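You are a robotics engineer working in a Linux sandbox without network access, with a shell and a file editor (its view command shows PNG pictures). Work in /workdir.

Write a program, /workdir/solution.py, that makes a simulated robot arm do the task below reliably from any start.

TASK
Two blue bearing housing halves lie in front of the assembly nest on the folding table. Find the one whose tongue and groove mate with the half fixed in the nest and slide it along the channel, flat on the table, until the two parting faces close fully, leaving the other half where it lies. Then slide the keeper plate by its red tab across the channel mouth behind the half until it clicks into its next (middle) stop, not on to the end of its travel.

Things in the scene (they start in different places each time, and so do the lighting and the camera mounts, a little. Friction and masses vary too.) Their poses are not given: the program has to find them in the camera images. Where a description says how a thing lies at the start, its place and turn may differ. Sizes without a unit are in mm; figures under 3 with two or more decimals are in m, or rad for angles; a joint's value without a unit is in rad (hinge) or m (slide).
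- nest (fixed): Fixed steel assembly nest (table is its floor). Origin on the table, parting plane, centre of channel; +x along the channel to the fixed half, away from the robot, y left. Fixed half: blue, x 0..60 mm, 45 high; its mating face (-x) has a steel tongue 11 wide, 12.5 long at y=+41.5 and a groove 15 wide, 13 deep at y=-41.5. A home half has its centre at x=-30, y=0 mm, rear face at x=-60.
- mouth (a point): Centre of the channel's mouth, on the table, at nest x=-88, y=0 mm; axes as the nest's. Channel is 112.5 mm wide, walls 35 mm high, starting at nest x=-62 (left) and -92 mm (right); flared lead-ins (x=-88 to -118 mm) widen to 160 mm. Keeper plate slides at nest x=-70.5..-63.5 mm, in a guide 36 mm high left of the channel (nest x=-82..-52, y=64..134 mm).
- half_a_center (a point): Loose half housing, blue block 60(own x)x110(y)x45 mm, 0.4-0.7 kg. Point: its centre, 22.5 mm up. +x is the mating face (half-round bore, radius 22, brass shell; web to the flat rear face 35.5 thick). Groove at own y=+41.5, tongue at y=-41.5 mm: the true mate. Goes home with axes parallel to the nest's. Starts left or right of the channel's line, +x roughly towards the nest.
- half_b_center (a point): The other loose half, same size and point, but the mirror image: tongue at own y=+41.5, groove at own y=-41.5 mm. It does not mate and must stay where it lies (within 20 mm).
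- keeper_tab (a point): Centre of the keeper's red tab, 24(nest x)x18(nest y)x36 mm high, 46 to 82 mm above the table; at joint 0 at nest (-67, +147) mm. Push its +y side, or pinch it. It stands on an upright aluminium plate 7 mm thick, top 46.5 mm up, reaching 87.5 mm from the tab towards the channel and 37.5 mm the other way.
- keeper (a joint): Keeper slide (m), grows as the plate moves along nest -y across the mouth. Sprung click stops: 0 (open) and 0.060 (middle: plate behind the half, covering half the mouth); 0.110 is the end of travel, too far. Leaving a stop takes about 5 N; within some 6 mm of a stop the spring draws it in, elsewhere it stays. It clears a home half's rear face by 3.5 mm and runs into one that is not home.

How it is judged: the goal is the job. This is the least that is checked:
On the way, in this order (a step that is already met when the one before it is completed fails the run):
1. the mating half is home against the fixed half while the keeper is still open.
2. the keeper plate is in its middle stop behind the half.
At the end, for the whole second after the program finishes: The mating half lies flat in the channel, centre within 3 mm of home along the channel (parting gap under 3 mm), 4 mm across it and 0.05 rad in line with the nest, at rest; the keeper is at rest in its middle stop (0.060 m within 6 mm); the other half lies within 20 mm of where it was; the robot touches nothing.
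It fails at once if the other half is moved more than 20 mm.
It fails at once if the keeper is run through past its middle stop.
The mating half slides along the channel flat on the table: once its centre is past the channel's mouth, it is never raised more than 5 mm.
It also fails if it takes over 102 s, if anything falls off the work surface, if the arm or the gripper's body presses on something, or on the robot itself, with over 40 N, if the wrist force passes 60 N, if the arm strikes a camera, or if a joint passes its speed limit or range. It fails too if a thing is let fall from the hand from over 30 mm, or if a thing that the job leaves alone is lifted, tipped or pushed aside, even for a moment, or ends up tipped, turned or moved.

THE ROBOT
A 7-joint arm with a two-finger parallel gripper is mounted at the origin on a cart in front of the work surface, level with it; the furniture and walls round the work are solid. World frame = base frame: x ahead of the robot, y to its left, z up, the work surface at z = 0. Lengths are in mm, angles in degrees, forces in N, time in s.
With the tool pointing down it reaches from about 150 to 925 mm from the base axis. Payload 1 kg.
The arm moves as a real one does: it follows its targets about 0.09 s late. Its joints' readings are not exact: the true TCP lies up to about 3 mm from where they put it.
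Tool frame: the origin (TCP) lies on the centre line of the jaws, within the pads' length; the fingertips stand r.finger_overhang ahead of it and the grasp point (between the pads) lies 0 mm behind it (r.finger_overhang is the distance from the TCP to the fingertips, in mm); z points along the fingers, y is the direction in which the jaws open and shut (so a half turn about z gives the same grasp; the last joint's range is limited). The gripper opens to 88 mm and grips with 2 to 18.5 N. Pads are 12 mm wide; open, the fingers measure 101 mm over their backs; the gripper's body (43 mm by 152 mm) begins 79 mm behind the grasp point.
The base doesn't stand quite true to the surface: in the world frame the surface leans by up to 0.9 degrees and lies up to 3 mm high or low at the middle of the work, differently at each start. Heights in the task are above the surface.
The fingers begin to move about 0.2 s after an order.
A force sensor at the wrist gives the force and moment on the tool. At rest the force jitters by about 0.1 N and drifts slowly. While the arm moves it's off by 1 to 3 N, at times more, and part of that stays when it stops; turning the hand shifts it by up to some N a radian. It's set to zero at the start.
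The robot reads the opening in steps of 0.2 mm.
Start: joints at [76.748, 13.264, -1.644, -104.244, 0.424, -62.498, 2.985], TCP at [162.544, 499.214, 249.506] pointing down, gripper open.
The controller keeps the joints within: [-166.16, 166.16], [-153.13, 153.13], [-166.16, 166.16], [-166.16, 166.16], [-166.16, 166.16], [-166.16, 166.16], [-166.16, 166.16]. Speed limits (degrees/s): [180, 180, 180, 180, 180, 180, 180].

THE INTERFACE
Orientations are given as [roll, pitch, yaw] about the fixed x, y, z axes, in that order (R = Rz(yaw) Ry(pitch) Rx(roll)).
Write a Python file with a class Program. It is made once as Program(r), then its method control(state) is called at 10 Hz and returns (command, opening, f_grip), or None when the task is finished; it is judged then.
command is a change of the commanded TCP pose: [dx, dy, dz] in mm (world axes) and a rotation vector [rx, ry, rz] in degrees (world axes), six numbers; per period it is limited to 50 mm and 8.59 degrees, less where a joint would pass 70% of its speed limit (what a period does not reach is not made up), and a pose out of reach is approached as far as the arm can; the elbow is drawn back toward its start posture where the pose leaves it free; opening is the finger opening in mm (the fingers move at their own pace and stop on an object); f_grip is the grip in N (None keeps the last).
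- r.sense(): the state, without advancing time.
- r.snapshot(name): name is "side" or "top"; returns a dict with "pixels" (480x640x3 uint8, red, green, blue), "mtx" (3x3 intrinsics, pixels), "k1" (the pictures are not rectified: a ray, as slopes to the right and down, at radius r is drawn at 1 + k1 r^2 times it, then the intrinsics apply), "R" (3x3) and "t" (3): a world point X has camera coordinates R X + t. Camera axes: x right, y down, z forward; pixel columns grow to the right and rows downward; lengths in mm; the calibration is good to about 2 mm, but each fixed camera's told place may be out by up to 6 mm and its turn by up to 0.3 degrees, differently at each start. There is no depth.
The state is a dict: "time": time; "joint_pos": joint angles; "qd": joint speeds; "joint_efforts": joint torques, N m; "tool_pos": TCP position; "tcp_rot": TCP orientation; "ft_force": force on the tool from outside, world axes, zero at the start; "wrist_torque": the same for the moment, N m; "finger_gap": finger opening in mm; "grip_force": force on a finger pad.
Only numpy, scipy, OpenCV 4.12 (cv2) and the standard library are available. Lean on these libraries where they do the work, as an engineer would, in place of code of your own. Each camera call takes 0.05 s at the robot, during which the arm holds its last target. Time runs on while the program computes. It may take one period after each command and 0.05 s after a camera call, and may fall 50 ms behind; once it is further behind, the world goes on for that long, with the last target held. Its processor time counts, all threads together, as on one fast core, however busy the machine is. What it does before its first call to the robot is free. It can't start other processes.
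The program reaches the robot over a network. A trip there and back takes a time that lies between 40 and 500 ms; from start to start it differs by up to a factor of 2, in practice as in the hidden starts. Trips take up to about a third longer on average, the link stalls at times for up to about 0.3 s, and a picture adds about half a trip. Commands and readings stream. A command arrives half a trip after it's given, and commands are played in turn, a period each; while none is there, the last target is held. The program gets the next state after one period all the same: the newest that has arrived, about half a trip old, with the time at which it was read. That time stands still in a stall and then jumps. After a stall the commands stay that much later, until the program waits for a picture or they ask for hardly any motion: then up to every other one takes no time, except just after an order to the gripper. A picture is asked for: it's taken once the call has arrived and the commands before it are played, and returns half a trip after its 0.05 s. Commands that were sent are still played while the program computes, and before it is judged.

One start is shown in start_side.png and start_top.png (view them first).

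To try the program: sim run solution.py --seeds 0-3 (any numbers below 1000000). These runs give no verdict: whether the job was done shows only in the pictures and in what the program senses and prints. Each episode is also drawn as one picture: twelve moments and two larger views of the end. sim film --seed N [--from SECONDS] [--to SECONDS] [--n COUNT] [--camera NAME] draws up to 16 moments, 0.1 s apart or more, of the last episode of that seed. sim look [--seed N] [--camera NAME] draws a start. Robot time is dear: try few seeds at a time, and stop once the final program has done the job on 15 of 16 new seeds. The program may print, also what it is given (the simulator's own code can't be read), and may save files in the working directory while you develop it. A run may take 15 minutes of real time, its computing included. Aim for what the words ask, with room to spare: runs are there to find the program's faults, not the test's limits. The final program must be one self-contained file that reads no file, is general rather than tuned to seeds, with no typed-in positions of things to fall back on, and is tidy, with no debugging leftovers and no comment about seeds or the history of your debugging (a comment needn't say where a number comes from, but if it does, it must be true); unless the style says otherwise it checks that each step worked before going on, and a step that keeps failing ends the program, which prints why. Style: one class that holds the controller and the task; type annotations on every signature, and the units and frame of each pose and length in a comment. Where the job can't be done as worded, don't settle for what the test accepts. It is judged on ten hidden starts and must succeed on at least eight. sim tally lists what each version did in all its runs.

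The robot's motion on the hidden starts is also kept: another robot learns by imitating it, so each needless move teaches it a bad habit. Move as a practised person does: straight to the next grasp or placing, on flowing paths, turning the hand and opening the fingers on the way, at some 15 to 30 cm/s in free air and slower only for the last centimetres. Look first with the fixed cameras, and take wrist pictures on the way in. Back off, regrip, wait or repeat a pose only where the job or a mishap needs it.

View /workdir/start_side.png

View /workdir/start_top.png

```bash
cd /workdir; ls -la; sim --help; sim run --help; sim look --help; sim film --help; nproc; python3 -V
```

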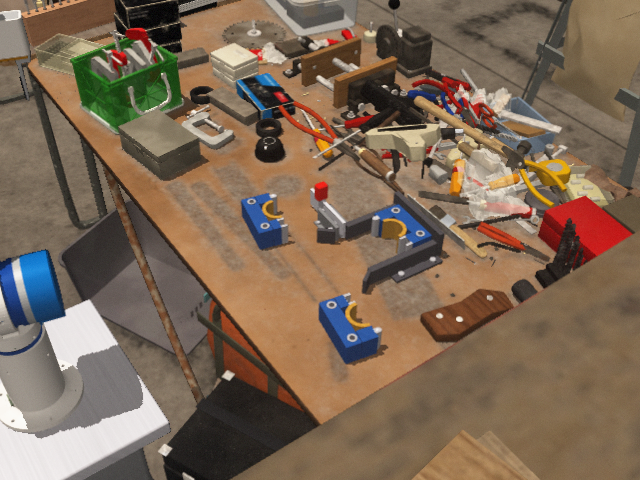

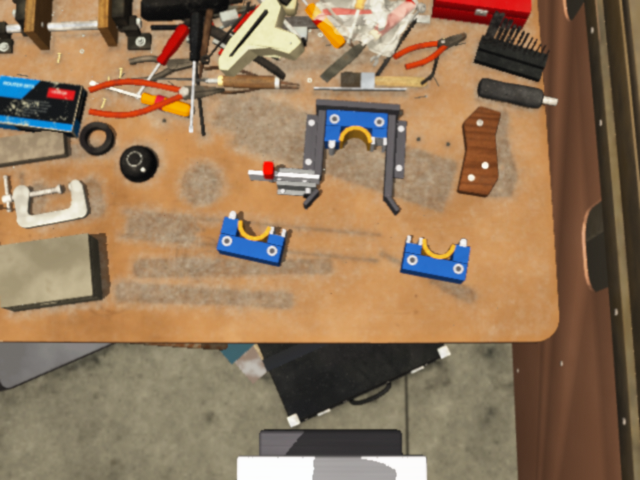

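```text
total 912
drwxr-xr-x  3 agent agent   4096 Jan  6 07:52 .
drwxr-xr-x 23 root  root    4096 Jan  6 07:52 ..
drwxr-xr-x  2 agent agent   4096 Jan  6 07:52 pics
-rw-r--r--  1 agent agent 533749 Jan  1  1970 start_side.png
-rw-r--r--  1 agent agent 382523 Jan  1  1970 start_top.png
usage: sim [-h] {run,look,film,tally} ...

positional arguments:
  {run,look,film,tally}

options:
  -h, --help            show this help message and exit
usage: sim run [-h] [--seeds SEEDS] [--film] program

positional arguments:
  program

options:
  -h, --help     show this help message and exit
  --seeds SEEDS
  --film
usage: sim look [-h] [--seed SEED] [--camera CAMERA]

options:
  -h, --help       show this help message and exit
  --seed SEED
  --camera CAMERA
usage: sim film [-h] [--seed SEED] [--from START] [--to STOP] [--n N]
                [--camera CAMERA]

options:
  -h, --help       show this help message and exit
  --seed SEED
  --from START
  --to STOP
  --n N
  --camera CAMERA
4
Python 3.13.15
```

```bash
cd /workdir; mkdir -p data; cat > cap.py <<'E'
import numpy as np, pickle, os, time
class Program:
    def __init__(s, r):
        s.r=r
        print([a for a in dir(r) if not a.startswith('_')], r.finger_overhang)
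    def control(s, st):
        d={n:s.r.snapshot(n) for n in ('top','side')}
        d['state']=st
        n=len(os.listdir('/workdir/data'))
        pickle.dump(d,open(f'/workdir/data/{os.getpid()}_{int(d["top"]["pixels"].sum())}.pkl','wb'))
        print(int(d["top"]["pixels"].sum()), st, s.r.sense()['time'])
        for n in ('top','side'): print({k:v for k,v in d[n].items() if k!='pixels'})
        return None
E
time sim run cap.py --seeds 0-1; ls data pics; python3 -c "
import cv2
a=cv2.imread('start_top.png')[80:300,200:490];cv2.imwrite('z1.png',cv2.resize(a,None,fx=4,fy=4,interpolation=cv2.INTER_CUBIC))
a=cv2.imread('start_side.png')[165:375,220:470];cv2.imwrite('z2.png',cv2.resize(a,None,fx=4.5,fy=4.5,interpolation=cv2.INTER_CUBIC))"
```

View /workdir/z1.png

View /workdir/z2.png

```text
seed 0: ran (2.3 s)
  peaks (forces smoothed over 0.04 s; joint_speed as a share of its limit): {'wrist_N': 0.01, 'joint_speed': 0.0}
  printed:
    ['PlanningError', 'finger_overhang', 'sense', 'snapshot'] 11.0
    112774228 {'time': 0.0, 'joint_pos': array([  76.74630123,   13.30194112,   -1.63746054, -104.24574361,
              0.4349319 ,  -62.49449271,    2.98780738]), 'qd': array([-0.20957083, -0.0893286 , -0.18671778,  0.00651217,  0.09101177,
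            0.28771579,  0.02104429]), 'joint_efforts': array([ -0.0574622 , -11.08358955,  -0.37445317,   6.58253312,
            -0.22527241,   0.01298164,   0.0454113 ]), 'tool_pos': array([162.45798031, 499.26040122, 249.13792833]), 'tcp_rot': array([-1.79992965e+02,  3.67096744e-02,  7.19638333e+01]), 'ft_force': array([0., 0., 0.]), 'wrist_torque': array([-0.00186037, -0.00120336, -0.00279829]), 'grip_force': 0.0, 'finger_gap': 88.2} 0.8667
    {'mtx': array([[774.18170262,   0.        , 326.15727355],
           [  0.        , 774.18170262, 228.52239556],
           [  0.        ,   0.        ,   1.        ]]), 'k1': -0.06497364870267984, 'R': array([[-0.00422581, -0.99996492, -0.00723134],
           [-0.97704812,  0.00566888, -0.21294326],
           [ 0.21297678,  0.00616551, -0.97703781]]), 't': array([  14.76553537,  546.27309043, 1269.38507119])}
    {'mtx': array([[720.18151761,   0.        , 316.00583885],
           [  0.        , 720.18151761, 242.25551677],
           [  0.        ,   0.        ,   1.        ]]), 'k1': -0.03605211743343651, 'R': array([[ 0.79341977, -0.60820408, -0.02393459],
           [-0.42239504, -0.52186173, -0.74110915],
           [ 0.43825506,  0.5981205 , -0.6709578 ]]), 't': array([-423.4708441 ,  266.70296774, 1138.49258951])}
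seed 1: ran (2.13 s)
  peaks (forces smoothed over 0.04 s; joint_speed as a share of its limit): {'wrist_N': 0.01, 'joint_speed': 0.0}
  printed:
    ['PlanningError', 'finger_overhang', 'sense', 'snapshot'] 11.0
    106387593 {'time': 0.0, 'joint_pos': array([  76.74866377,   13.30271324,   -1.63937249, -104.24767724,
              0.43602834,  -62.50779204,    2.98438386]), 'qd': array([-0.18465295, -0.00714379,  0.22165407,  0.1514608 ,  0.12547847,
            0.2167789 ,  0.07934842]), 'joint_efforts': array([ -0.18038059, -10.82296723,  -0.39616002,   6.68879691,
            -0.19118733,   0.04361723,   0.04465417]), 'tool_pos': array([162.42769079, 499.18323794, 249.11745384]), 'tcp_rot': array([-1.79993294e+02,  5.27046196e-02,  7.19672409e+01]), 'ft_force': array([0., 0., 0.]), 'wrist_torque': array([ 0.00276138, -0.00631792,  0.00186922]), 'grip_force': 0.0, 'finger_gap': 88.2} 0.725
    {'mtx': array([[774.18170262,   0.        , 326.15727355],
           [  0.        , 774.18170262, 228.52239556],
           [  0.        ,   0.        ,   1.        ]]), 'k1': -0.06497364870267984, 'R': array([[-0.01892943, -0.99981181,  0.00424514],
           [-0.98401914,  0.0178782 , -0.17716294],
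           [ 0.1770537 , -0.00753089, -0.98417238]]), 't': array([   5.13811026,  514.68486871, 1281.57110675])}
    {'mtx': array([[720.18151761,   0.        , 316.00583885],
           [  0.        , 720.18151761, 242.25551677],
           [  0.        ,   0.        ,   1.        ]]), 'k1': -0.03605211743343651, 'R': array([[ 0.80182787, -0.59730875, -0.01715582],
           [-0.43110232, -0.55835425, -0.70879568],
           [ 0.41379084,  0.57572804, -0.70520519]]), 't': array([-435.65960245,  251.19419618, 1156.08968245])}
2 run
data:
862_112774228.pkl
863_106387593.pkl

pics:

real	0m6.007s
user	0m0.028s
sys	0m0.005s
```

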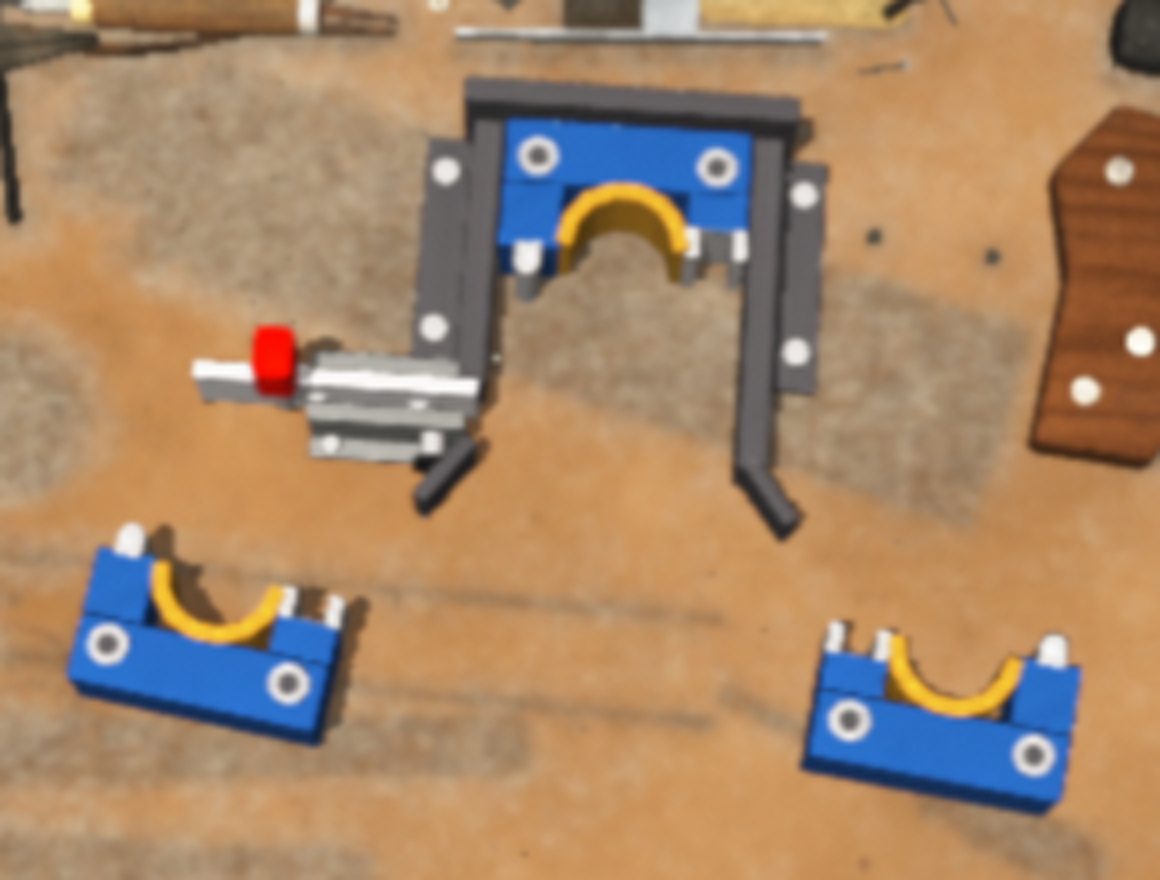

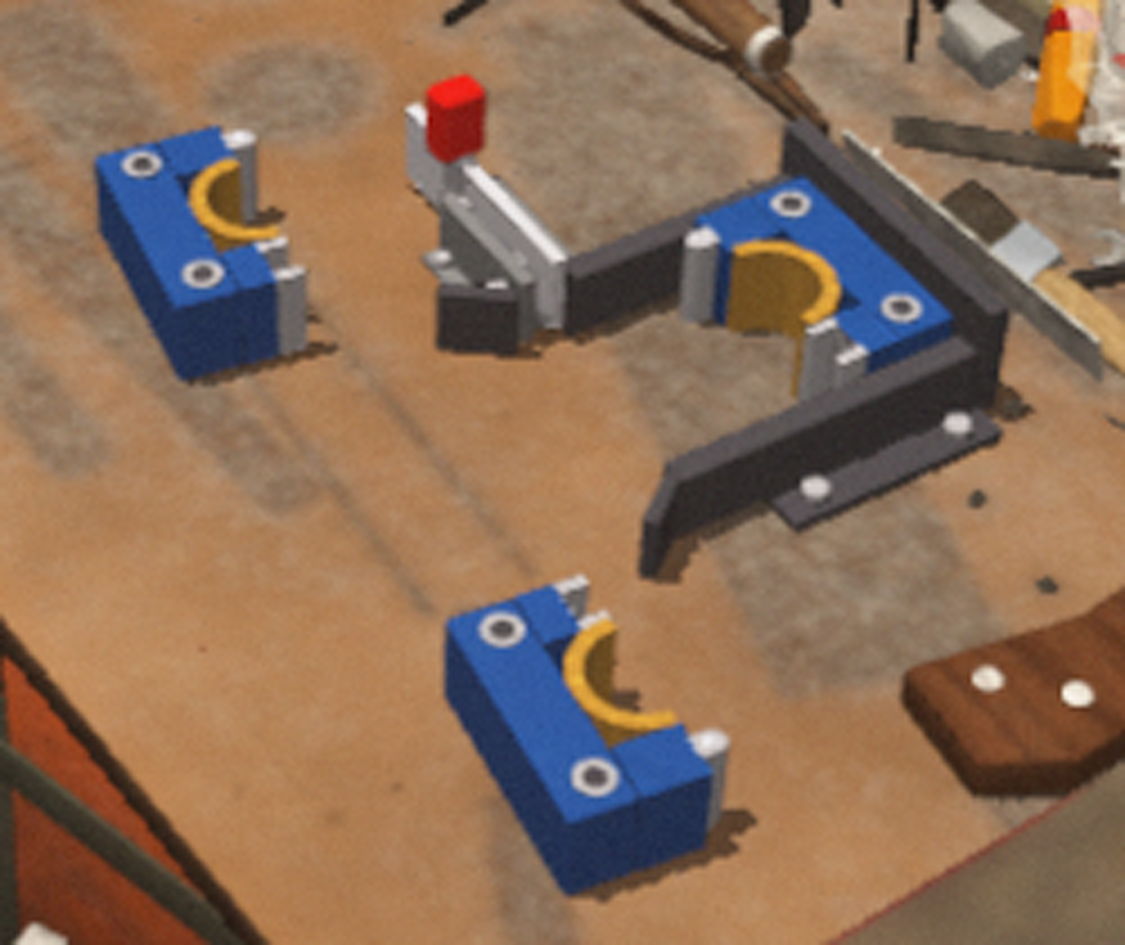

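```bash
cd /workdir; rm data/*; cat > cap.py <<'E'
import numpy as np, pickle, os, time
class Program:
    def __init__(s, r):
        s.r=r
    def control(s, st):
        d={n:s.r.snapshot(n) for n in ('top','side')}
        k=int(d["top"]["pixels"].sum())
        pickle.dump(d,open(f'/workdir/data/{k}.pkl','wb'))
        print(k, s.r.sense()['time'])
        return None
E
sim run cap.py --seeds 0-11 > cap.log; cat > ren.py <<'E'
import re,os,sys
t=open(sys.argv[1]).read()
for s,k in re.findall(r'seed (\d+):.*?printed:\s+(\d+)',t,re.S): os.rename(f'data/{k}.pkl',f'data/s{s}.pkl')
E
python3 ren.py cap.log; grep -A1 printed cap.log | grep '^ *[0-9]'; ls data pics; python3 -c "
import cv2,pickle,numpy as np
D=[pickle.load(open(f'data/s{i}.pkl','rb')) for i in range(12)]
for n,sl in (('top',np.s_[40:340,130:560]),('side',np.s_[130:430,150:580])):
  I=[d[n]['pixels'][sl][...,::-1] for d in D]
  cv2.imwrite(f'm_{n}.png',np.vstack([np.hstack(I[i:i+4]) for i in (0,4,8)]))
"
```

View /workdir/m_top.png

View /workdir/m_side.png

```text
    112774228 0.8667
    106387593 0.725
    116151813 0.7417
    109568141 0.9167
    107730762 0.5
    103662511 0.7583
    97534449 0.8167
    93197547 0.7333
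    110168810 0.7333
    109119164 0.5833
    117438551 0.875
    107657485 0.5167
data:
s0.pkl
s1.pkl
s10.pkl
s11.pkl
s2.pkl
s3.pkl
s4.pkl
s5.pkl
s6.pkl
s7.pkl
s8.pkl
s9.pkl

pics:
```

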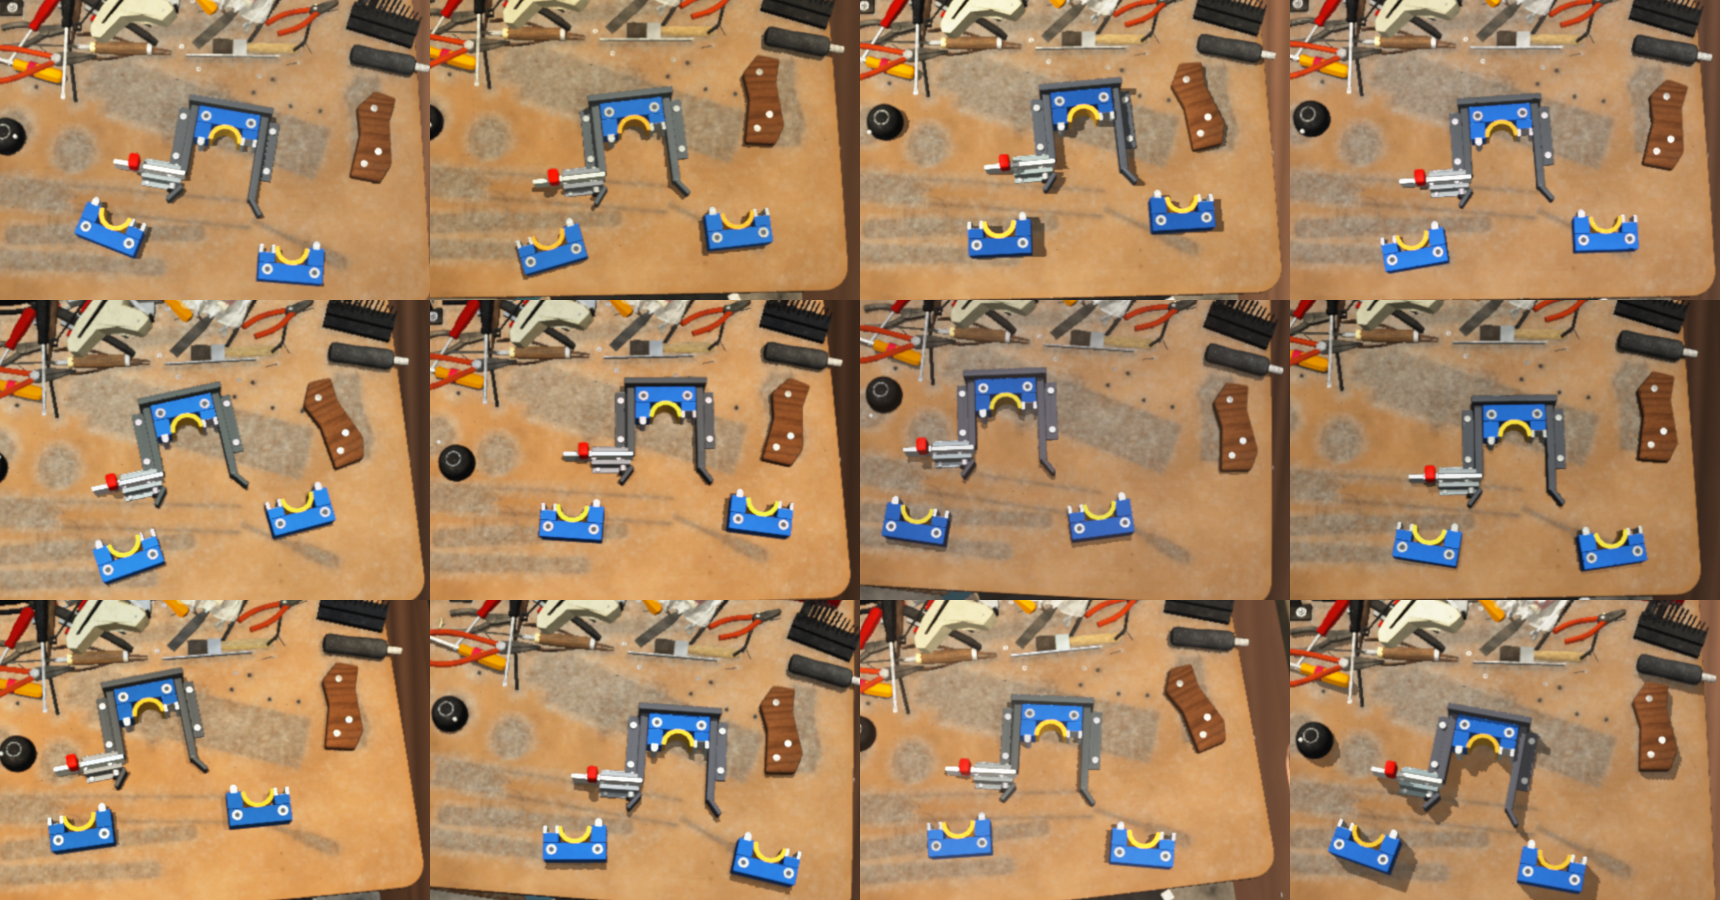

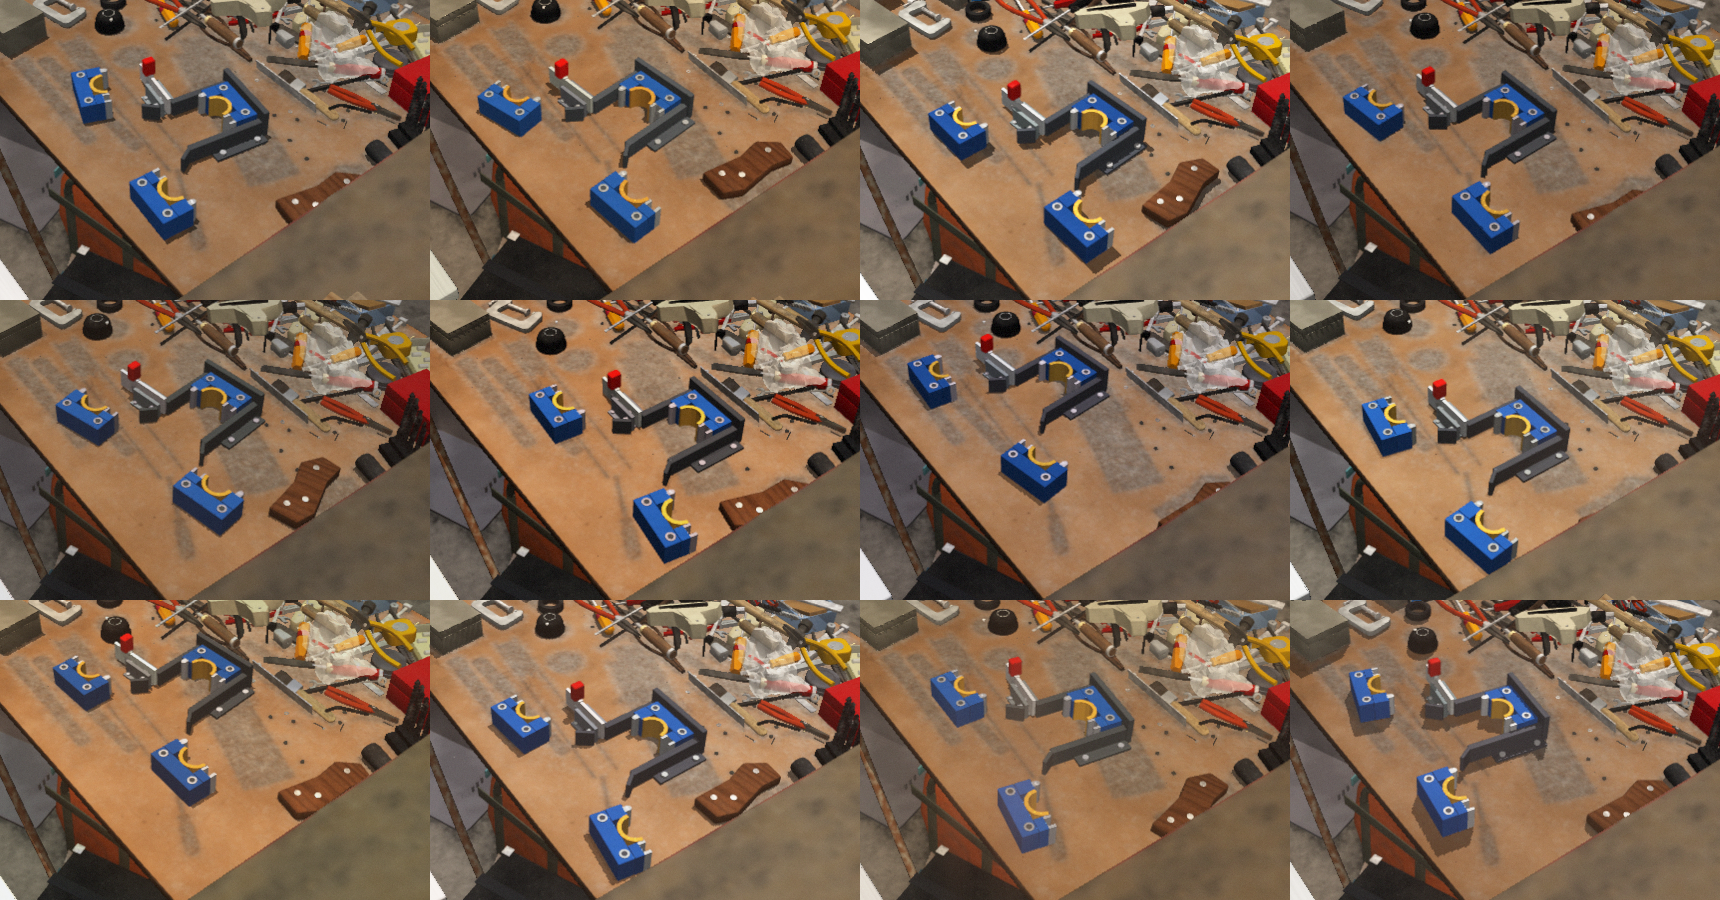

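```bash
cd /workdir; cat > v1.py <<'E'
import cv2,pickle,numpy as np
from scipy import ndimage as ni
def proj(c,X):
    X=np.asarray(X,float);p=X@c['R'].T+c['t'];s=p[...,:2]/p[...,2:]
    s=s*(1+c['k1']*(s**2).sum(-1,keepdims=True));return s*np.diag(c['mtx'])[:2]+c['mtx'][:2,2]
def back(c,uv,z):
    s=cv2.undistortPoints(np.array(uv,float).reshape(-1,1,2),c['mtx'],np.array([c['k1'],0,0,0])).reshape(-1,2)
    d=np.c_[s,np.ones(len(s))]@c['R'];o=-c['R'].T@c['t'];return o+d*((z-o[2])/d[:,2:])
def blueness(im):
    f=im.astype(np.float32);return (f[...,2]-f[...,0])/(f[...,2]+f[...,0]+20)
def rings(c):
    b=blueness(c['pixels']);m=b>0.25
    lab,n=ni.label(m);out=[]
    for i,sl in enumerate(ni.find_objects(lab)):
        mm=lab==i+1
        if mm.sum()<400: continue
        h,k=ni.label(ni.binary_fill_holes(mm)&~mm);R=[]
        for j in range(k):
            hh=h==j+1
            if 25<hh.sum()<150:
                w=ni.binary_dilation(hh,iterations=1)*np.clip(np.median(b[mm])*.9-b,0,.3)
                R.append(ni.center_of_mass(w)[::-1])
        out.append((mm.sum(),np.array(R),ni.center_of_mass(mm)[::-1]))
    return out
if __name__=='__main__':
  acc={}
  for i in range(12):
    d=pickle.load(open(f'data/s{i}.pkl','rb'))
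    for n in ('top','side'):
        c=d[n]
        if i==0: print(-c['R'].T@c['t'])
        for a,R,cm in rings(c):
            if len(R)!=2: print(i,n,'--',a,len(R),np.round(cm));continue
            P=back(c,R,45.5);mid=P.mean(0);e=P[0]-P[1];L=np.linalg.norm(e);e/=L
            if e[1]<0:e=-e
            ex=np.array([e[1],-e[0],0]);print(i,n,a,mid[:2].round(1),round(L,2),round(np.degrees(np.arctan2(ex[1],ex[0])),2))
            if n=='top':
                fixed=back(c,cm,45)[0][0]<mid[0]
                g=np.mgrid[80:-200:-.25,190:-110:-.25] if fixed else np.mgrid[80:-40:-.25,80:-80:-.25]
                X=mid+g[0][...,None]*ex+g[1][...,None]*e
                uv=proj(c,X).astype(np.float32);I=cv2.remap(c['pixels'],uv[...,0],uv[...,1],cv2.INTER_CUBIC)
                if fixed:k='f'
                else:
                    b=blueness(I);k='a' if b[170:200,140:170].mean()<b[170:200,470:500].mean() else 'b'
                acc.setdefault(k,[]).append(I)
  for k,v in acc.items():
    print(k,len(v));I=np.mean(v,0).astype(np.uint8)[...,::-1].copy()
    I[::40,::4]=255;I[::4,::40]=255
    cv2.imwrite(f't_{k}.png',I)
  cv2.imwrite('t_ab.png',np.hstack([cv2.imread('t_a.png'),cv2.imread('t_b.png')]))
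E
python3 v1.py
```

View /workdir/t_ab.png

View /workdir/t_f.png

```text
[ 263.44794824    3.84184753 1356.66915204]
0 top -- 699 0 [17. 93.]
0 top -- 540 0 [ 38. 128.]
0 top 1318 [674.6 -45. ] 80.3 -10.31
0 top 1445 [469.8 165.6] 80.43 -21.63
0 top 1462 [ 406.2 -147.2] 80.12 -5.08
[ -50.30598445 -799.3303839   951.40088842]
0 side 1105 [462.  168.7] 80.71 -21.37
0 side 849 [664.9 -43.1] 80.24 -10.31
0 side -- 2223 0 [ 45. 301.]
0 side -- 982 0 [ 15. 309.]
0 side 2034 [ 398.6 -145.7] 80.2 -4.98
1 top -- 412 0 [ 29. 119.]
1 top 1314 [655.8 -16. ] 79.66 5.52
1 top 1478 [ 431.8 -196.3] 79.87 5.28
1 top 1457 [403.3 121.5] 80.0 15.2
1 side 835 [659.7 -31. ] 79.48 5.66
1 side 1674 [409.1 109.7] 79.9 15.02
1 side -- 2232 0 [ 44. 294.]
1 side -- 956 0 [ 14. 303.]
1 side 2064 [ 437.2 -207.9] 79.92 5.17
2 top -- 566 0 [14. 94.]
2 top -- 494 0 [ 35. 128.]
2 top 1239 [697.1 -49. ] 80.26 3.82
2 top 1450 [ 473.2 -220.1] 79.78 1.84
2 top 1385 [437.8 101.3] 80.28 1.4
2 side 847 [697.2 -40.6] 81.03 3.67
2 side 1571 [437.3 109.4] 81.6 1.23
2 side -- 2253 0 [ 45. 311.]
2 side -- 986 0 [ 14. 320.]
2 side 2071 [ 472.2 -215.5] 80.55 1.73
3 top -- 655 0 [15. 91.]
3 top -- 526 0 [ 37. 126.]
3 top 1305 [664.6 -25.6] 80.09 3.3
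3 top 1423 [ 437.  -205.7] 79.96 0.87
3 top 1430 [412.9 124.3] 79.96 9.32
3 side 827 [664.4 -25.9] 79.57 3.33
3 side 1595 [412.9 120.2] 79.17 9.12
3 side -- 2301 0 [ 48. 287.]
3 side -- 962 0 [ 20. 289.]
3 side 2030 [ 436.  -206.9] 79.27 0.69
4 top 1318 [699.    4.7] 79.81 8.48
4 top -- 438 0 [ 28. 156.]
4 top 1464 [ 489.  -187.3] 79.87 10.51
4 top 1486 [434.3 111.2] 79.93 15.3
4 side 714 [702.1   3.1] 79.92 8.82
4 side 893 [437.3 110.7] 80.13 15.63
4 side -- 2190 0 [ 37. 306.]
4 side -- 808 0 [  8. 318.]
4 side 1130 [ 494.  -188.9] 80.18 10.94
5 top -- 600 0 [ 14. 105.]
5 top 1200 [709.9 -80.3] 79.49 -2.11
5 top -- 518 0 [ 35. 139.]
5 top 1443 [ 471.5 -235.3] 79.48 -9.73
5 top 1406 [474.  96.] 79.97 -6.0
5 side 1473 [474.5 101.8] 81.91 -5.98
5 side 884 [712.1 -77. ] 81.12 -2.21
5 side -- 2458 0 [ 48. 302.]
5 side -- 967 0 [ 18. 306.]
5 side 2004 [ 471.7 -236. ] 80.99 -9.81
6 top -- 711 0 [20. 68.]
6 top -- 561 0 [ 37. 103.]
6 top 1144 [707.6  94.2] 80.17 5.6
6 top 1237 [465.8 -92.3] 80.32 10.87
6 top 1314 [439.2 235.7] 80.27 -4.98
6 side 686 [715.  101.8] 80.62 4.94
6 side 1168 [447.5 247.2] 81.06 -5.29
6 side -- 2147 0 [ 55. 298.]
6 side -- 942 0 [ 25. 306.]
6 side 1886 [471.9 -82.6] 80.62 10.44
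7 top 1364 [659.4 -73.8] 79.97 0.17
7 top 1442 [421.   81.3] 80.23 -9.86
7 top 1489 [ 410. -238.] 79.7 7.46
7 side 1482 [416.7  86.3] 81.22 -10.09
7 side 743 [654.5 -69.2] 81.07 -0.41
7 side -- 2211 0 [ 44. 283.]
7 side -- 975 0 [ 13. 289.]
7 side 2212 [ 404.2 -236.5] 80.4 7.22
8 top 1204 [728.   65.6] 79.93 5.95
8 top -- 450 0 [ 29. 156.]
8 top 1397 [ 489.5 -116.7] 80.15 0.32
8 top 1455 [476.4 196.3] 80.15 2.97
8 side 571 [726.8  56.8] 79.57 5.98
8 side -- 628 1 [228. 208.]
8 side -- 909 1 [329. 296.]
8 side -- 2346 0 [ 34. 307.]
8 side -- 626 0 [  7. 326.]
9 top -- 701 0 [37. 70.]
9 top -- 596 0 [ 50. 104.]
9 top 1257 [668. -69.] 79.95 0.2
9 top 1420 [428.6  98.4] 79.94 4.64
9 top 1483 [ 420.7 -234.2] 80.05 -9.21
9 side 784 [414.7 100.2] 79.79 4.96
9 side 742 [652.9 -67.4] 79.57 0.53
9 side -- 2229 0 [ 39. 294.]
9 side -- 856 0 [  9. 303.]
9 side 1583 [ 409.1 -230.9] 79.73 -8.95
10 top 1241 [671.2 -28.5] 79.87 -9.61
10 top 1385 [456.9 159.7] 80.35 -2.86
10 top 1350 [ 401.6 -154.8] 79.9 -12.04
10 side -- 882 1 [248. 226.]
10 side 790 [670.3 -21.4] 80.7 -9.68
10 side -- 2303 0 [ 44. 295.]
10 side -- 890 0 [ 12. 300.]
10 side -- 612 1 [314. 347.]
11 top -- 661 0 [16. 95.]
11 top -- 524 0 [ 37. 131.]
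11 top 1297 [655.9   4.3] 79.65 -9.61
11 top 1511 [433.4 213.8] 79.61 -18.13
11 top 1474 [ 398.7 -108.1] 79.76 -9.41
11 side -- 1102 1 [229. 228.]
11 side 731 [668.4  10.8] 80.22 -9.42
11 side -- 2226 0 [ 52. 297.]
11 side -- 996 0 [ 21. 303.]
11 side 1441 [ 409.4 -104.2] 80.01 -9.09
f 12
b 12
a 12
```

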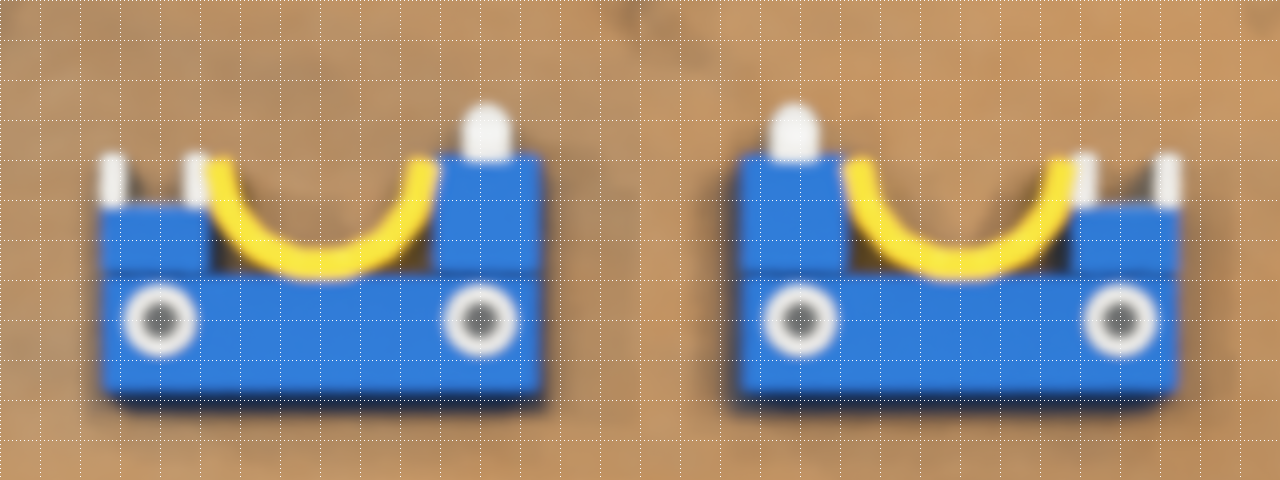

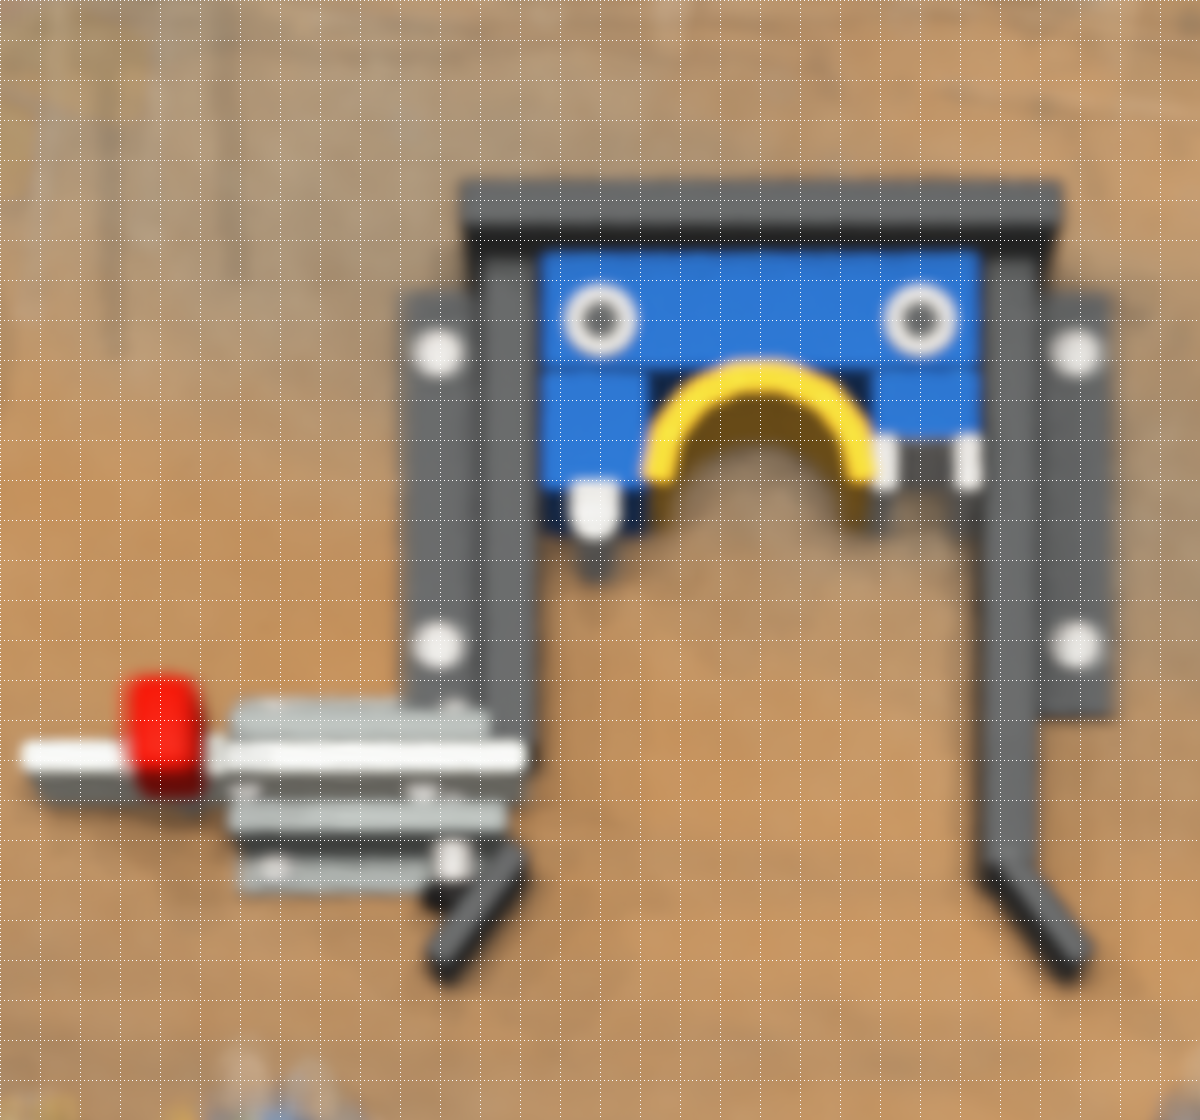

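```bash
cd /workdir; cat > solution.py <<'E'
"""Slide the mating bearing half home in the nest, then close the keeper to its middle stop.

Lengths are in mm, forces in N, times in s and angles in rad unless a comment says otherwise.
Frames: world (robot base); nest (origin on the table at the parting plane, +x to the fixed
half, +y left); half (origin on the table under its centre, +x to its mating face).
A pose is a 4x4 matrix from the thing's own frame to the world frame.
"""
from itertools import combinations
from typing import Any, Iterator, Optional

import cv2
import numpy as np
from scipy.interpolate import BSpline
from scipy.optimize import least_squares
from scipy.spatial.transform import Rotation

Array = np.ndarray
Shot = dict[str, Any]
Command = tuple[Array, float, float]
Steps = Iterator[Command]

PERIOD = 0.1
CAMERAS = ("top", "side")

# Half frame, mm.
HALF_TOP = 45.0
RINGS = np.array([[-12.0, 40.0, 45.5], [-12.0, -40.0, 45.5]])  # bright bolt rings on the top
RING_RADII = (4.5, 9.0)
WEB = 35.5
WEB_X = -30.0 + WEB / 2

# Nest frame, mm.
FIXED_RINGS = np.array([[42.0, 40.0, 45.5], [42.0, -40.0, 45.5]])
HOME_X = -30.0
TAB = np.array([-67.0, 147.0, 64.0])
TAB_SIZE = np.array([24.0, 18.0, 36.0])
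KEEPER_STOP = 60.0


class Program:
    def __init__(self, r: Any) -> None:
        self.r = r
        radius = np.hypot(*np.mgrid[-12:12.1:0.5, -12:12.1:0.5])
        ring = np.select([radius < RING_RADII[0], radius < RING_RADII[1]], [0.3, 1.0], 0.0)
        self.ring = cv2.GaussianBlur(ring.astype(np.float32), (0, 0), 2.5)  # 0.5 mm a pixel

    # ---- geometry

    @staticmethod
    def pose(rotvec: Any, position: Any) -> Array:
        """Pose from a rotation vector (rad) and a position (mm)."""
        pose = np.eye(4)
        pose[:3, :3] = cv2.Rodrigues(np.asarray(rotvec, float))[0]
        pose[:3, 3] = position
        return pose

    @staticmethod
    def place(pose: Array, points: Any) -> Array:
        """Points (mm) of a pose's own frame in its parent frame."""
        return np.asarray(points, float) @ pose[:3, :3].T + pose[:3, 3]

    @staticmethod
    def heading(pose: Array) -> float:
        """Yaw (rad) of a pose's x axis in its parent frame."""
        return float(np.arctan2(pose[1, 0], pose[0, 0]))

    # ---- vision

    @staticmethod
    def project(shot: Shot, points: Array) -> Array:
        """Pixels (column, row) of world points (mm)."""
        ray = points @ shot["R"].T + shot["t"]
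        slope = ray[..., :2] / ray[..., 2:]
        slope = slope * (1 + shot["k1"] * np.sum(slope**2, axis=-1, keepdims=True))
        return slope * np.diag(shot["mtx"])[:2] + shot["mtx"][:2, 2]

    def plan_view(self, shot: Shot, pose: Array, centre: Array, reach: float, step: float) -> tuple[Array, Array]:
        """RGB view of a level square round centre (mm, frame of pose), and its pixels' world points (mm)."""
        span = np.arange(-reach, reach + step / 2, step)
        grid = np.stack(np.meshgrid(span, span, [0.0], indexing="ij"), axis=-1)[:, :, 0]
        points = self.place(pose, grid + centre)
        where = self.project(shot, points).astype(np.float32)
        return cv2.remap(shot["pixels"].astype(np.float32), where, None, cv2.INTER_LINEAR), points

    @staticmethod
    def blueness(rgb: Array) -> Array:
        return (rgb[..., 2] - rgb[..., 0]) / (rgb[..., 2] + rgb[..., 0] + 20.0)

    def blueness_at(self, shot: Shot, pose: Array, centre: Any, reach: float) -> float:
        """Mean blueness of a level square round centre (mm, frame of pose)."""
        return float(self.blueness(self.plan_view(shot, pose, np.array(centre), reach, 1.0)[0]).mean())

    def find_ring(self, shot: Shot, pose: Array, centre: Array, slack: float) -> Optional[Array]:
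        """Pixel of the bolt ring within slack (mm) of centre (mm, frame of pose); None if hidden."""
        view, points = self.plan_view(shot, pose, centre, slack + 12.0, 0.5)
        score = cv2.matchTemplate(view[..., 0], self.ring, cv2.TM_CCOEFF_NORMED)
        _, best, _, (col, row) = cv2.minMaxLoc(score)
        self.last_score = best
        if best < 0.8 or not (0 < row < len(score) - 1 and 0 < col < len(score) - 1):
            return None
        lines = (score[row - 1:row + 2, col], score[row, col - 1:col + 2])
        shift = [(a - c) / (2 * (a - 2 * b + c)) for a, b, c in lines]
        margin = len(self.ring) // 2
        return self.project(shot, points[row + margin, col + margin] + pose[:3, :2] @ shift * 0.5)

    def find_halves(self, shot: Shot) -> list[Array]:
        """Rough world poses of all housing halves: pairs of bolt rings on a blue web."""
        eye, axis = -shot["R"].T @ shot["t"], shot["R"][2]
        middle = eye + axis * (RINGS[0, 2] - eye[2]) / axis[2]
        view, points = self.plan_view(shot, np.eye(4), middle, 450.0, 1.5)
        ring = self.ring[::3, ::3]
        score = cv2.matchTemplate(view[..., 0], ring, cv2.TM_CCOEFF_NORMED)
        peaks = np.argwhere((score > 0.7) & (score == cv2.dilate(score, np.ones((9, 9)))))
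        halves = []
        for a, b in combinations([points[tuple(peak + len(ring) // 2)] for peak in peaks], 2):
            if abs(np.linalg.norm(a - b) - 2 * RINGS[0, 1]) > 5.0:
                continue
            for across in (a - b, b - a):
                pose = self.pose([0, 0, np.arctan2(-across[0], across[1])], [0, 0, 0])
                pose[:3, 3] = (a + b) / 2 - self.place(pose, RINGS.mean(axis=0))
                blue = [self.blueness_at(shot, pose, (x, y, HALF_TOP), 3.0)
                        for x, y in ((-15, 15), (-15, -15), (9, 41), (9, -41))]
                if min(blue) > 0.2:
                    halves.append(pose)
        return halves

    def groove_side(self, shot: Shot, half: Array) -> float:
        """Positive if the groove is at the half's own +y: the blue stops short on that side."""
        left, right = (self.blueness_at(shot, half, (24.0, y, HALF_TOP), 4.0) for y in (41.5, -41.5))
        return right - left

    def fit_scene(self, shots: list[Shot], rough: list[Array]) -> list[Array]:
        """World poses of the halves, fitted together with the table's lean and the cameras' errors."""
        seen = [(c, h, ring, pixel) for c, shot in enumerate(shots) for h, half in enumerate(rough) for ring in RINGS
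                if (pixel := self.find_ring(shot, half, ring, 25.0 if c else 5.0)) is not None]
        self.seen = seen
        middle = np.mean([half[:3, 3] for half in rough], axis=0)
        # Expected sizes of the errors: each camera's turn (rad) and place (mm), the table's lean and height.
        spread = np.array(([0.0025] * 3 + [3.0] * 3) * 2 + [0.007, 0.007, 1.8])

        def unpack(x: Array) -> tuple[list[Shot], list[Array]]:
            errors = x[:15] * spread
            cameras = []
            for shot, error in zip(shots, errors[:12].reshape(2, 6)):
                turn = cv2.Rodrigues(error[:3])[0]
                cameras.append({**shot, "R": turn @ shot["R"], "t": turn @ shot["t"] + error[3:]})
            table = self.pose([*errors[12:14], 0], [*middle[:2], errors[14]])
            return cameras, [table @ self.pose([0, 0, yaw], [px, py, 0]) for px, py, yaw in x[15:].reshape(-1, 3)]

        def misfit(x: Array) -> Array:
            cameras, halves = unpack(x)
            pixels = [self.project(cameras[c], self.place(halves[h], ring)) - pixel for c, h, ring, pixel in seen]
            return np.r_[np.ravel(pixels) / 0.12, x[:15]]

        start = np.r_[np.zeros(15), np.ravel([[*(half[:2, 3] - middle[:2]), self.heading(half)] for half in rough])]
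        fit = least_squares(misfit, start, method="lm", ftol=1e-4)
        self.fit = fit
        self.cameras, halves = unpack(fit.x)
        return halves
E
cat > t1.py <<'E'
from solution import *
import pickle,time,glob
np.set_printoptions(precision=2,suppress=True,linewidth=200)
p=Program(None)
for i in range(12):
    d=pickle.load(open(f'data/s{i}.pkl','rb'));t=time.process_time()
    H=p.find_halves(d['top']);t1=time.process_time();F=p.fit_scene([d['top'],d['side']],H);t2=time.process_time()
    n=len(p.seen);res=p.fit.fun[:2*n]*.12
    sc=[]
    for c in p.cameras:
        for h in F:
            for r in RINGS: p.find_ring(c,h,r,3);sc.append(p.last_score)
    print(i,len(H),n,'rms',res[:12].std().round(3),res[12:].std().round(3),p.fit.x[:15],round(t1-t,3),round(t2-t1,3));print('   ',np.array(sc),np.array([p.groove_side(p.cameras[0],h) for h in F]))
    N=max(F,key=lambda h:h[0,3])@p.pose([0,0,np.pi],[30,0,0])
    print('   ',[(np.r_[(np.linalg.inv(N)@h)[:2,3],np.degrees(p.heading(np.linalg.inv(N)@h))]) for h in F], N[:3,3])
J=p.fit.jac;print(np.sqrt(np.diag(np.linalg.inv(J.T@J))))
E
python3 t1.py
```

```text
0 3 12 rms 0.022 0.019 [ 0.66  0.35  0.67  0.14 -0.31 -0.83 -0.32 -1.16  0.02 -0.18  0.38  0.39  1.3   0.37  0.2 ] 0.065 0.044
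    [0.99 0.99 0.99 0.99 0.99 0.99 0.99 0.99 0.96 0.98 0.99 0.98] [ 0.8  -0.67  0.51]
    [array([-191.55, -146.75,    5.2 ]), array([-184.85,  168.01,  -11.42]), array([  30.,    0., -180.])] [629.79 -35.28  -0.16]
1 4 16 rms 0.018 0.024 [-0.7  -0.87  0.08 -0.74  0.69  0.32 -0.76  0.61  0.33  0.94  0.26 -0.09  0.02  1.86 -0.35] 0.049 0.059
    [0.99 0.99 0.99 0.99 0.99 0.99 0.99 0.99 0.98 0.99 0.99 0.98 0.99 0.99 0.99 0.99] [ 0.75 -0.02 -0.71  0.54]
    [array([-185.43,  164.04,    9.61]), array([-209.09,  160.03, -170.39]), array([-187.87, -157.62,   -0.34]), array([  30.,    0., -180.])] [619.04 -25.51  -2.53]
2 4 16 rms 0.018 0.018 [ 0.26  0.29  0.63  0.32  0.01 -0.38  0.49 -0.71 -0.26 -0.12 -0.17  0.27  1.6  -0.82  0.19] 0.047 0.057
    [0.99 0.99 0.99 0.99 0.99 0.99 0.99 0.99 0.98 0.99 0.99 0.99 0.99 0.99 0.99 0.98] [ 0.67 -0.72  0.05  0.52]
    [array([-193.63,  167.24,   -2.56]), array([-180.53, -155.5 ,   -2.06]), array([-204.51, -154.64,  177.94]), array([  30.,   -0., -180.])] [654.   -49.2    1.65]
3 3 12 rms 0.025 0.037 [-0.05  0.44 -0.7   0.46  0.07 -0.48 -0.25  0.72  0.07 -0.15  0.61  1.19 -0.12 -2.02 -0.48] 0.044 0.042
    [0.99 0.99 0.99 0.99 0.99 0.99 0.96 0.98 0.98 0.99 0.98 0.98] [ 0.73 -0.73  0.54]
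    [array([-187.8 ,  165.34,    5.95]), array([-182.95, -167.38,   -2.49]), array([  30.,    0., -180.])] [623.26 -25.25   0.75]
4 5 20 rms 0.02 0.027 [-0.43 -0.31  1.59 -0.31  0.69  0.45 -0.16 -0.75 -0.71  0.66 -0.52 -0.41 -0.06  1.42  0.05] 0.048 0.076
    [0.99 0.99 0.99 0.99 0.99 0.99 0.99 0.99 0.99 0.99 0.98 0.98 0.98 0.98 0.99 0.99 0.99 0.99 0.98 0.98] [-0.73  0.02  0.81  0.04  0.53]
    [array([-193.41,  146.19,    6.75]), array([-217.24,  143.37, -173.25]), array([-183.3 , -158.53,    2.03]), array([-207.28, -159.38, -177.97]), array([  30.,   -0., -180.])] [661.37  -3.28  -1.46]
5 5 20 rms 0.022 0.025 [-0.07 -0.38  0.95 -0.25  0.07  1.45  0.67 -0.88 -0.47 -0.08 -0.4  -0.84  1.69  0.04 -0.34] 0.046 0.071
    [0.99 0.99 0.99 0.99 0.99 0.99 0.99 0.99 0.99 0.99 0.99 0.98 0.98 0.99 0.98 0.97 0.97 0.98 0.99 0.98] [ 0.08 -0.8   0.07  0.84  0.52]
    [array([-203.68, -162.13,  172.2 ]), array([-179.9 , -165.38,   -7.8 ]), array([-213.02,  169.72,  176.05]), array([-189.08,  168.07,   -3.95]), array([  30.,    0., -180.])] [669.43 -80.52  -0.76]
6 3 12 rms 0.023 0.02 [-0.19  0.4  -1.04  0.54  0.15 -0.94  0.73  0.47  0.96 -0.07 -0.77  0.15 -0.04  1.1   0.81] 0.04 0.044
    [0.99 1.   0.99 0.99 0.99 0.99 0.96 0.98 0.99 0.99 0.97 0.97] [-0.59  0.68  0.46]
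    [array([-199.77,  163.73,  -10.46]), array([-204.65, -160.93,    5.37]), array([  30.,   -0., -180.])] [666.43  92.67   0.49]
7 3 12 rms 0.021 0.022 [ 0.56  0.21  0.    0.26 -0.31 -0.05  0.29 -0.56  0.18 -0.39  0.15  0.2   1.57 -0.84 -0.09] 0.047 0.045
    [0.99 0.99 0.99 0.99 0.99 0.99 0.98 0.99 0.95 0.99 0.98 0.97] [-0.69  0.71  0.56]
    [array([-195.79, -161.73,    7.24]), array([-183.44,  154.28,  -10.16]), array([  30.,    0., -180.])] [614.49 -71.98   0.58]
8 5 20 rms 0.026 0.025 [-0.19 -0.5   0.18 -0.3   0.17 -0.42 -0.69  0.3  -0.07  0.38  0.21  0.04 -0.43  0.81  0.11] 0.046 0.079
    [0.99 0.99 0.99 0.99 0.99 0.99 0.99 0.99 0.98 0.98 0.97 0.98 0.98 0.97 0.99 0.99 0.99 0.99 0.98 0.98] [ 0.66  0.07 -0.07 -0.83  0.51]
    [array([-183.29,  154.89,   -2.87]), array([-207.26,  156.09,  177.13]), array([-226.17, -155.74,  174.49]), array([-202.28, -158.04,   -5.51]), array([  30.,    0., -180.])] [687.13  58.46  -0.73]
9 5 20 rms 0.014 0.015 [ 0.78  0.46  0.88  0.41 -0.54  0.2  -0.81 -1.68 -0.31 -0.7   0.22  0.15 -0.23  1.31 -0.21] 0.041 0.076
    [0.99 0.99 0.99 0.99 0.99 0.99 0.99 0.99 0.99 0.98 0.99 0.99 0.99 0.99 0.98 0.99 0.99 0.98 0.99 0.98] [-0.01 -0.78  0.69  0.    0.51]
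    [array([-218.26, -162.27,  170.53]), array([-194.59, -166.22,   -9.47]), array([-185.49,  169.11,    4.45]), array([-209.42,  167.25, -175.55]), array([  30.,    0., -180.])] [621.83 -66.6   -1.77]
10 3 12 rms 0.03 0.023 [ 0.08  0.31  0.54  0.36 -0.02  0.04  0.42 -0.98  0.08 -0.18 -0.6  -0.14  0.93  1.52  0.3 ] 0.043 0.044
    [0.99 0.99 0.99 0.99 0.99 0.99 0.98 0.98 0.98 0.98 0.99 0.98] [-0.59  0.67  0.46]
    [array([-191.59, -169.74,   -2.52]), array([-189.37,  151.23,    6.7 ]), array([  30.,   -0., -180.])] [629.68 -19.    -0.77]
11 4 16 rms 0.021 0.017 [-0.99  0.31  0.98  0.19  0.98  0.66  0.57  0.05 -0.89  0.54 -0.69  0.22 -0.6  -0.49 -0.3 ] 0.045 0.056
    [0.99 0.99 0.99 0.99 0.99 0.99 0.99 0.99 0.99 0.99 0.99 0.99 0.96 0.98 0.98 0.97] [ 0.02 -0.79  0.62  0.51]
    [array([-205.44, -154.2 , -179.79]), array([-181.44, -154.12,    0.21]), array([-201.11,  168.36,   -8.53]), array([  30.,    0., -180.])] [621.38  12.98  -0.08]
[0.85 0.82 0.69 0.86 0.85 0.61 0.73 0.74 0.82 0.85 0.81 0.76 0.37 0.37 0.85 3.03 2.99 0.   3.03 3.   0.   3.18 3.1  0.   3.2  3.12 0.  ]
```

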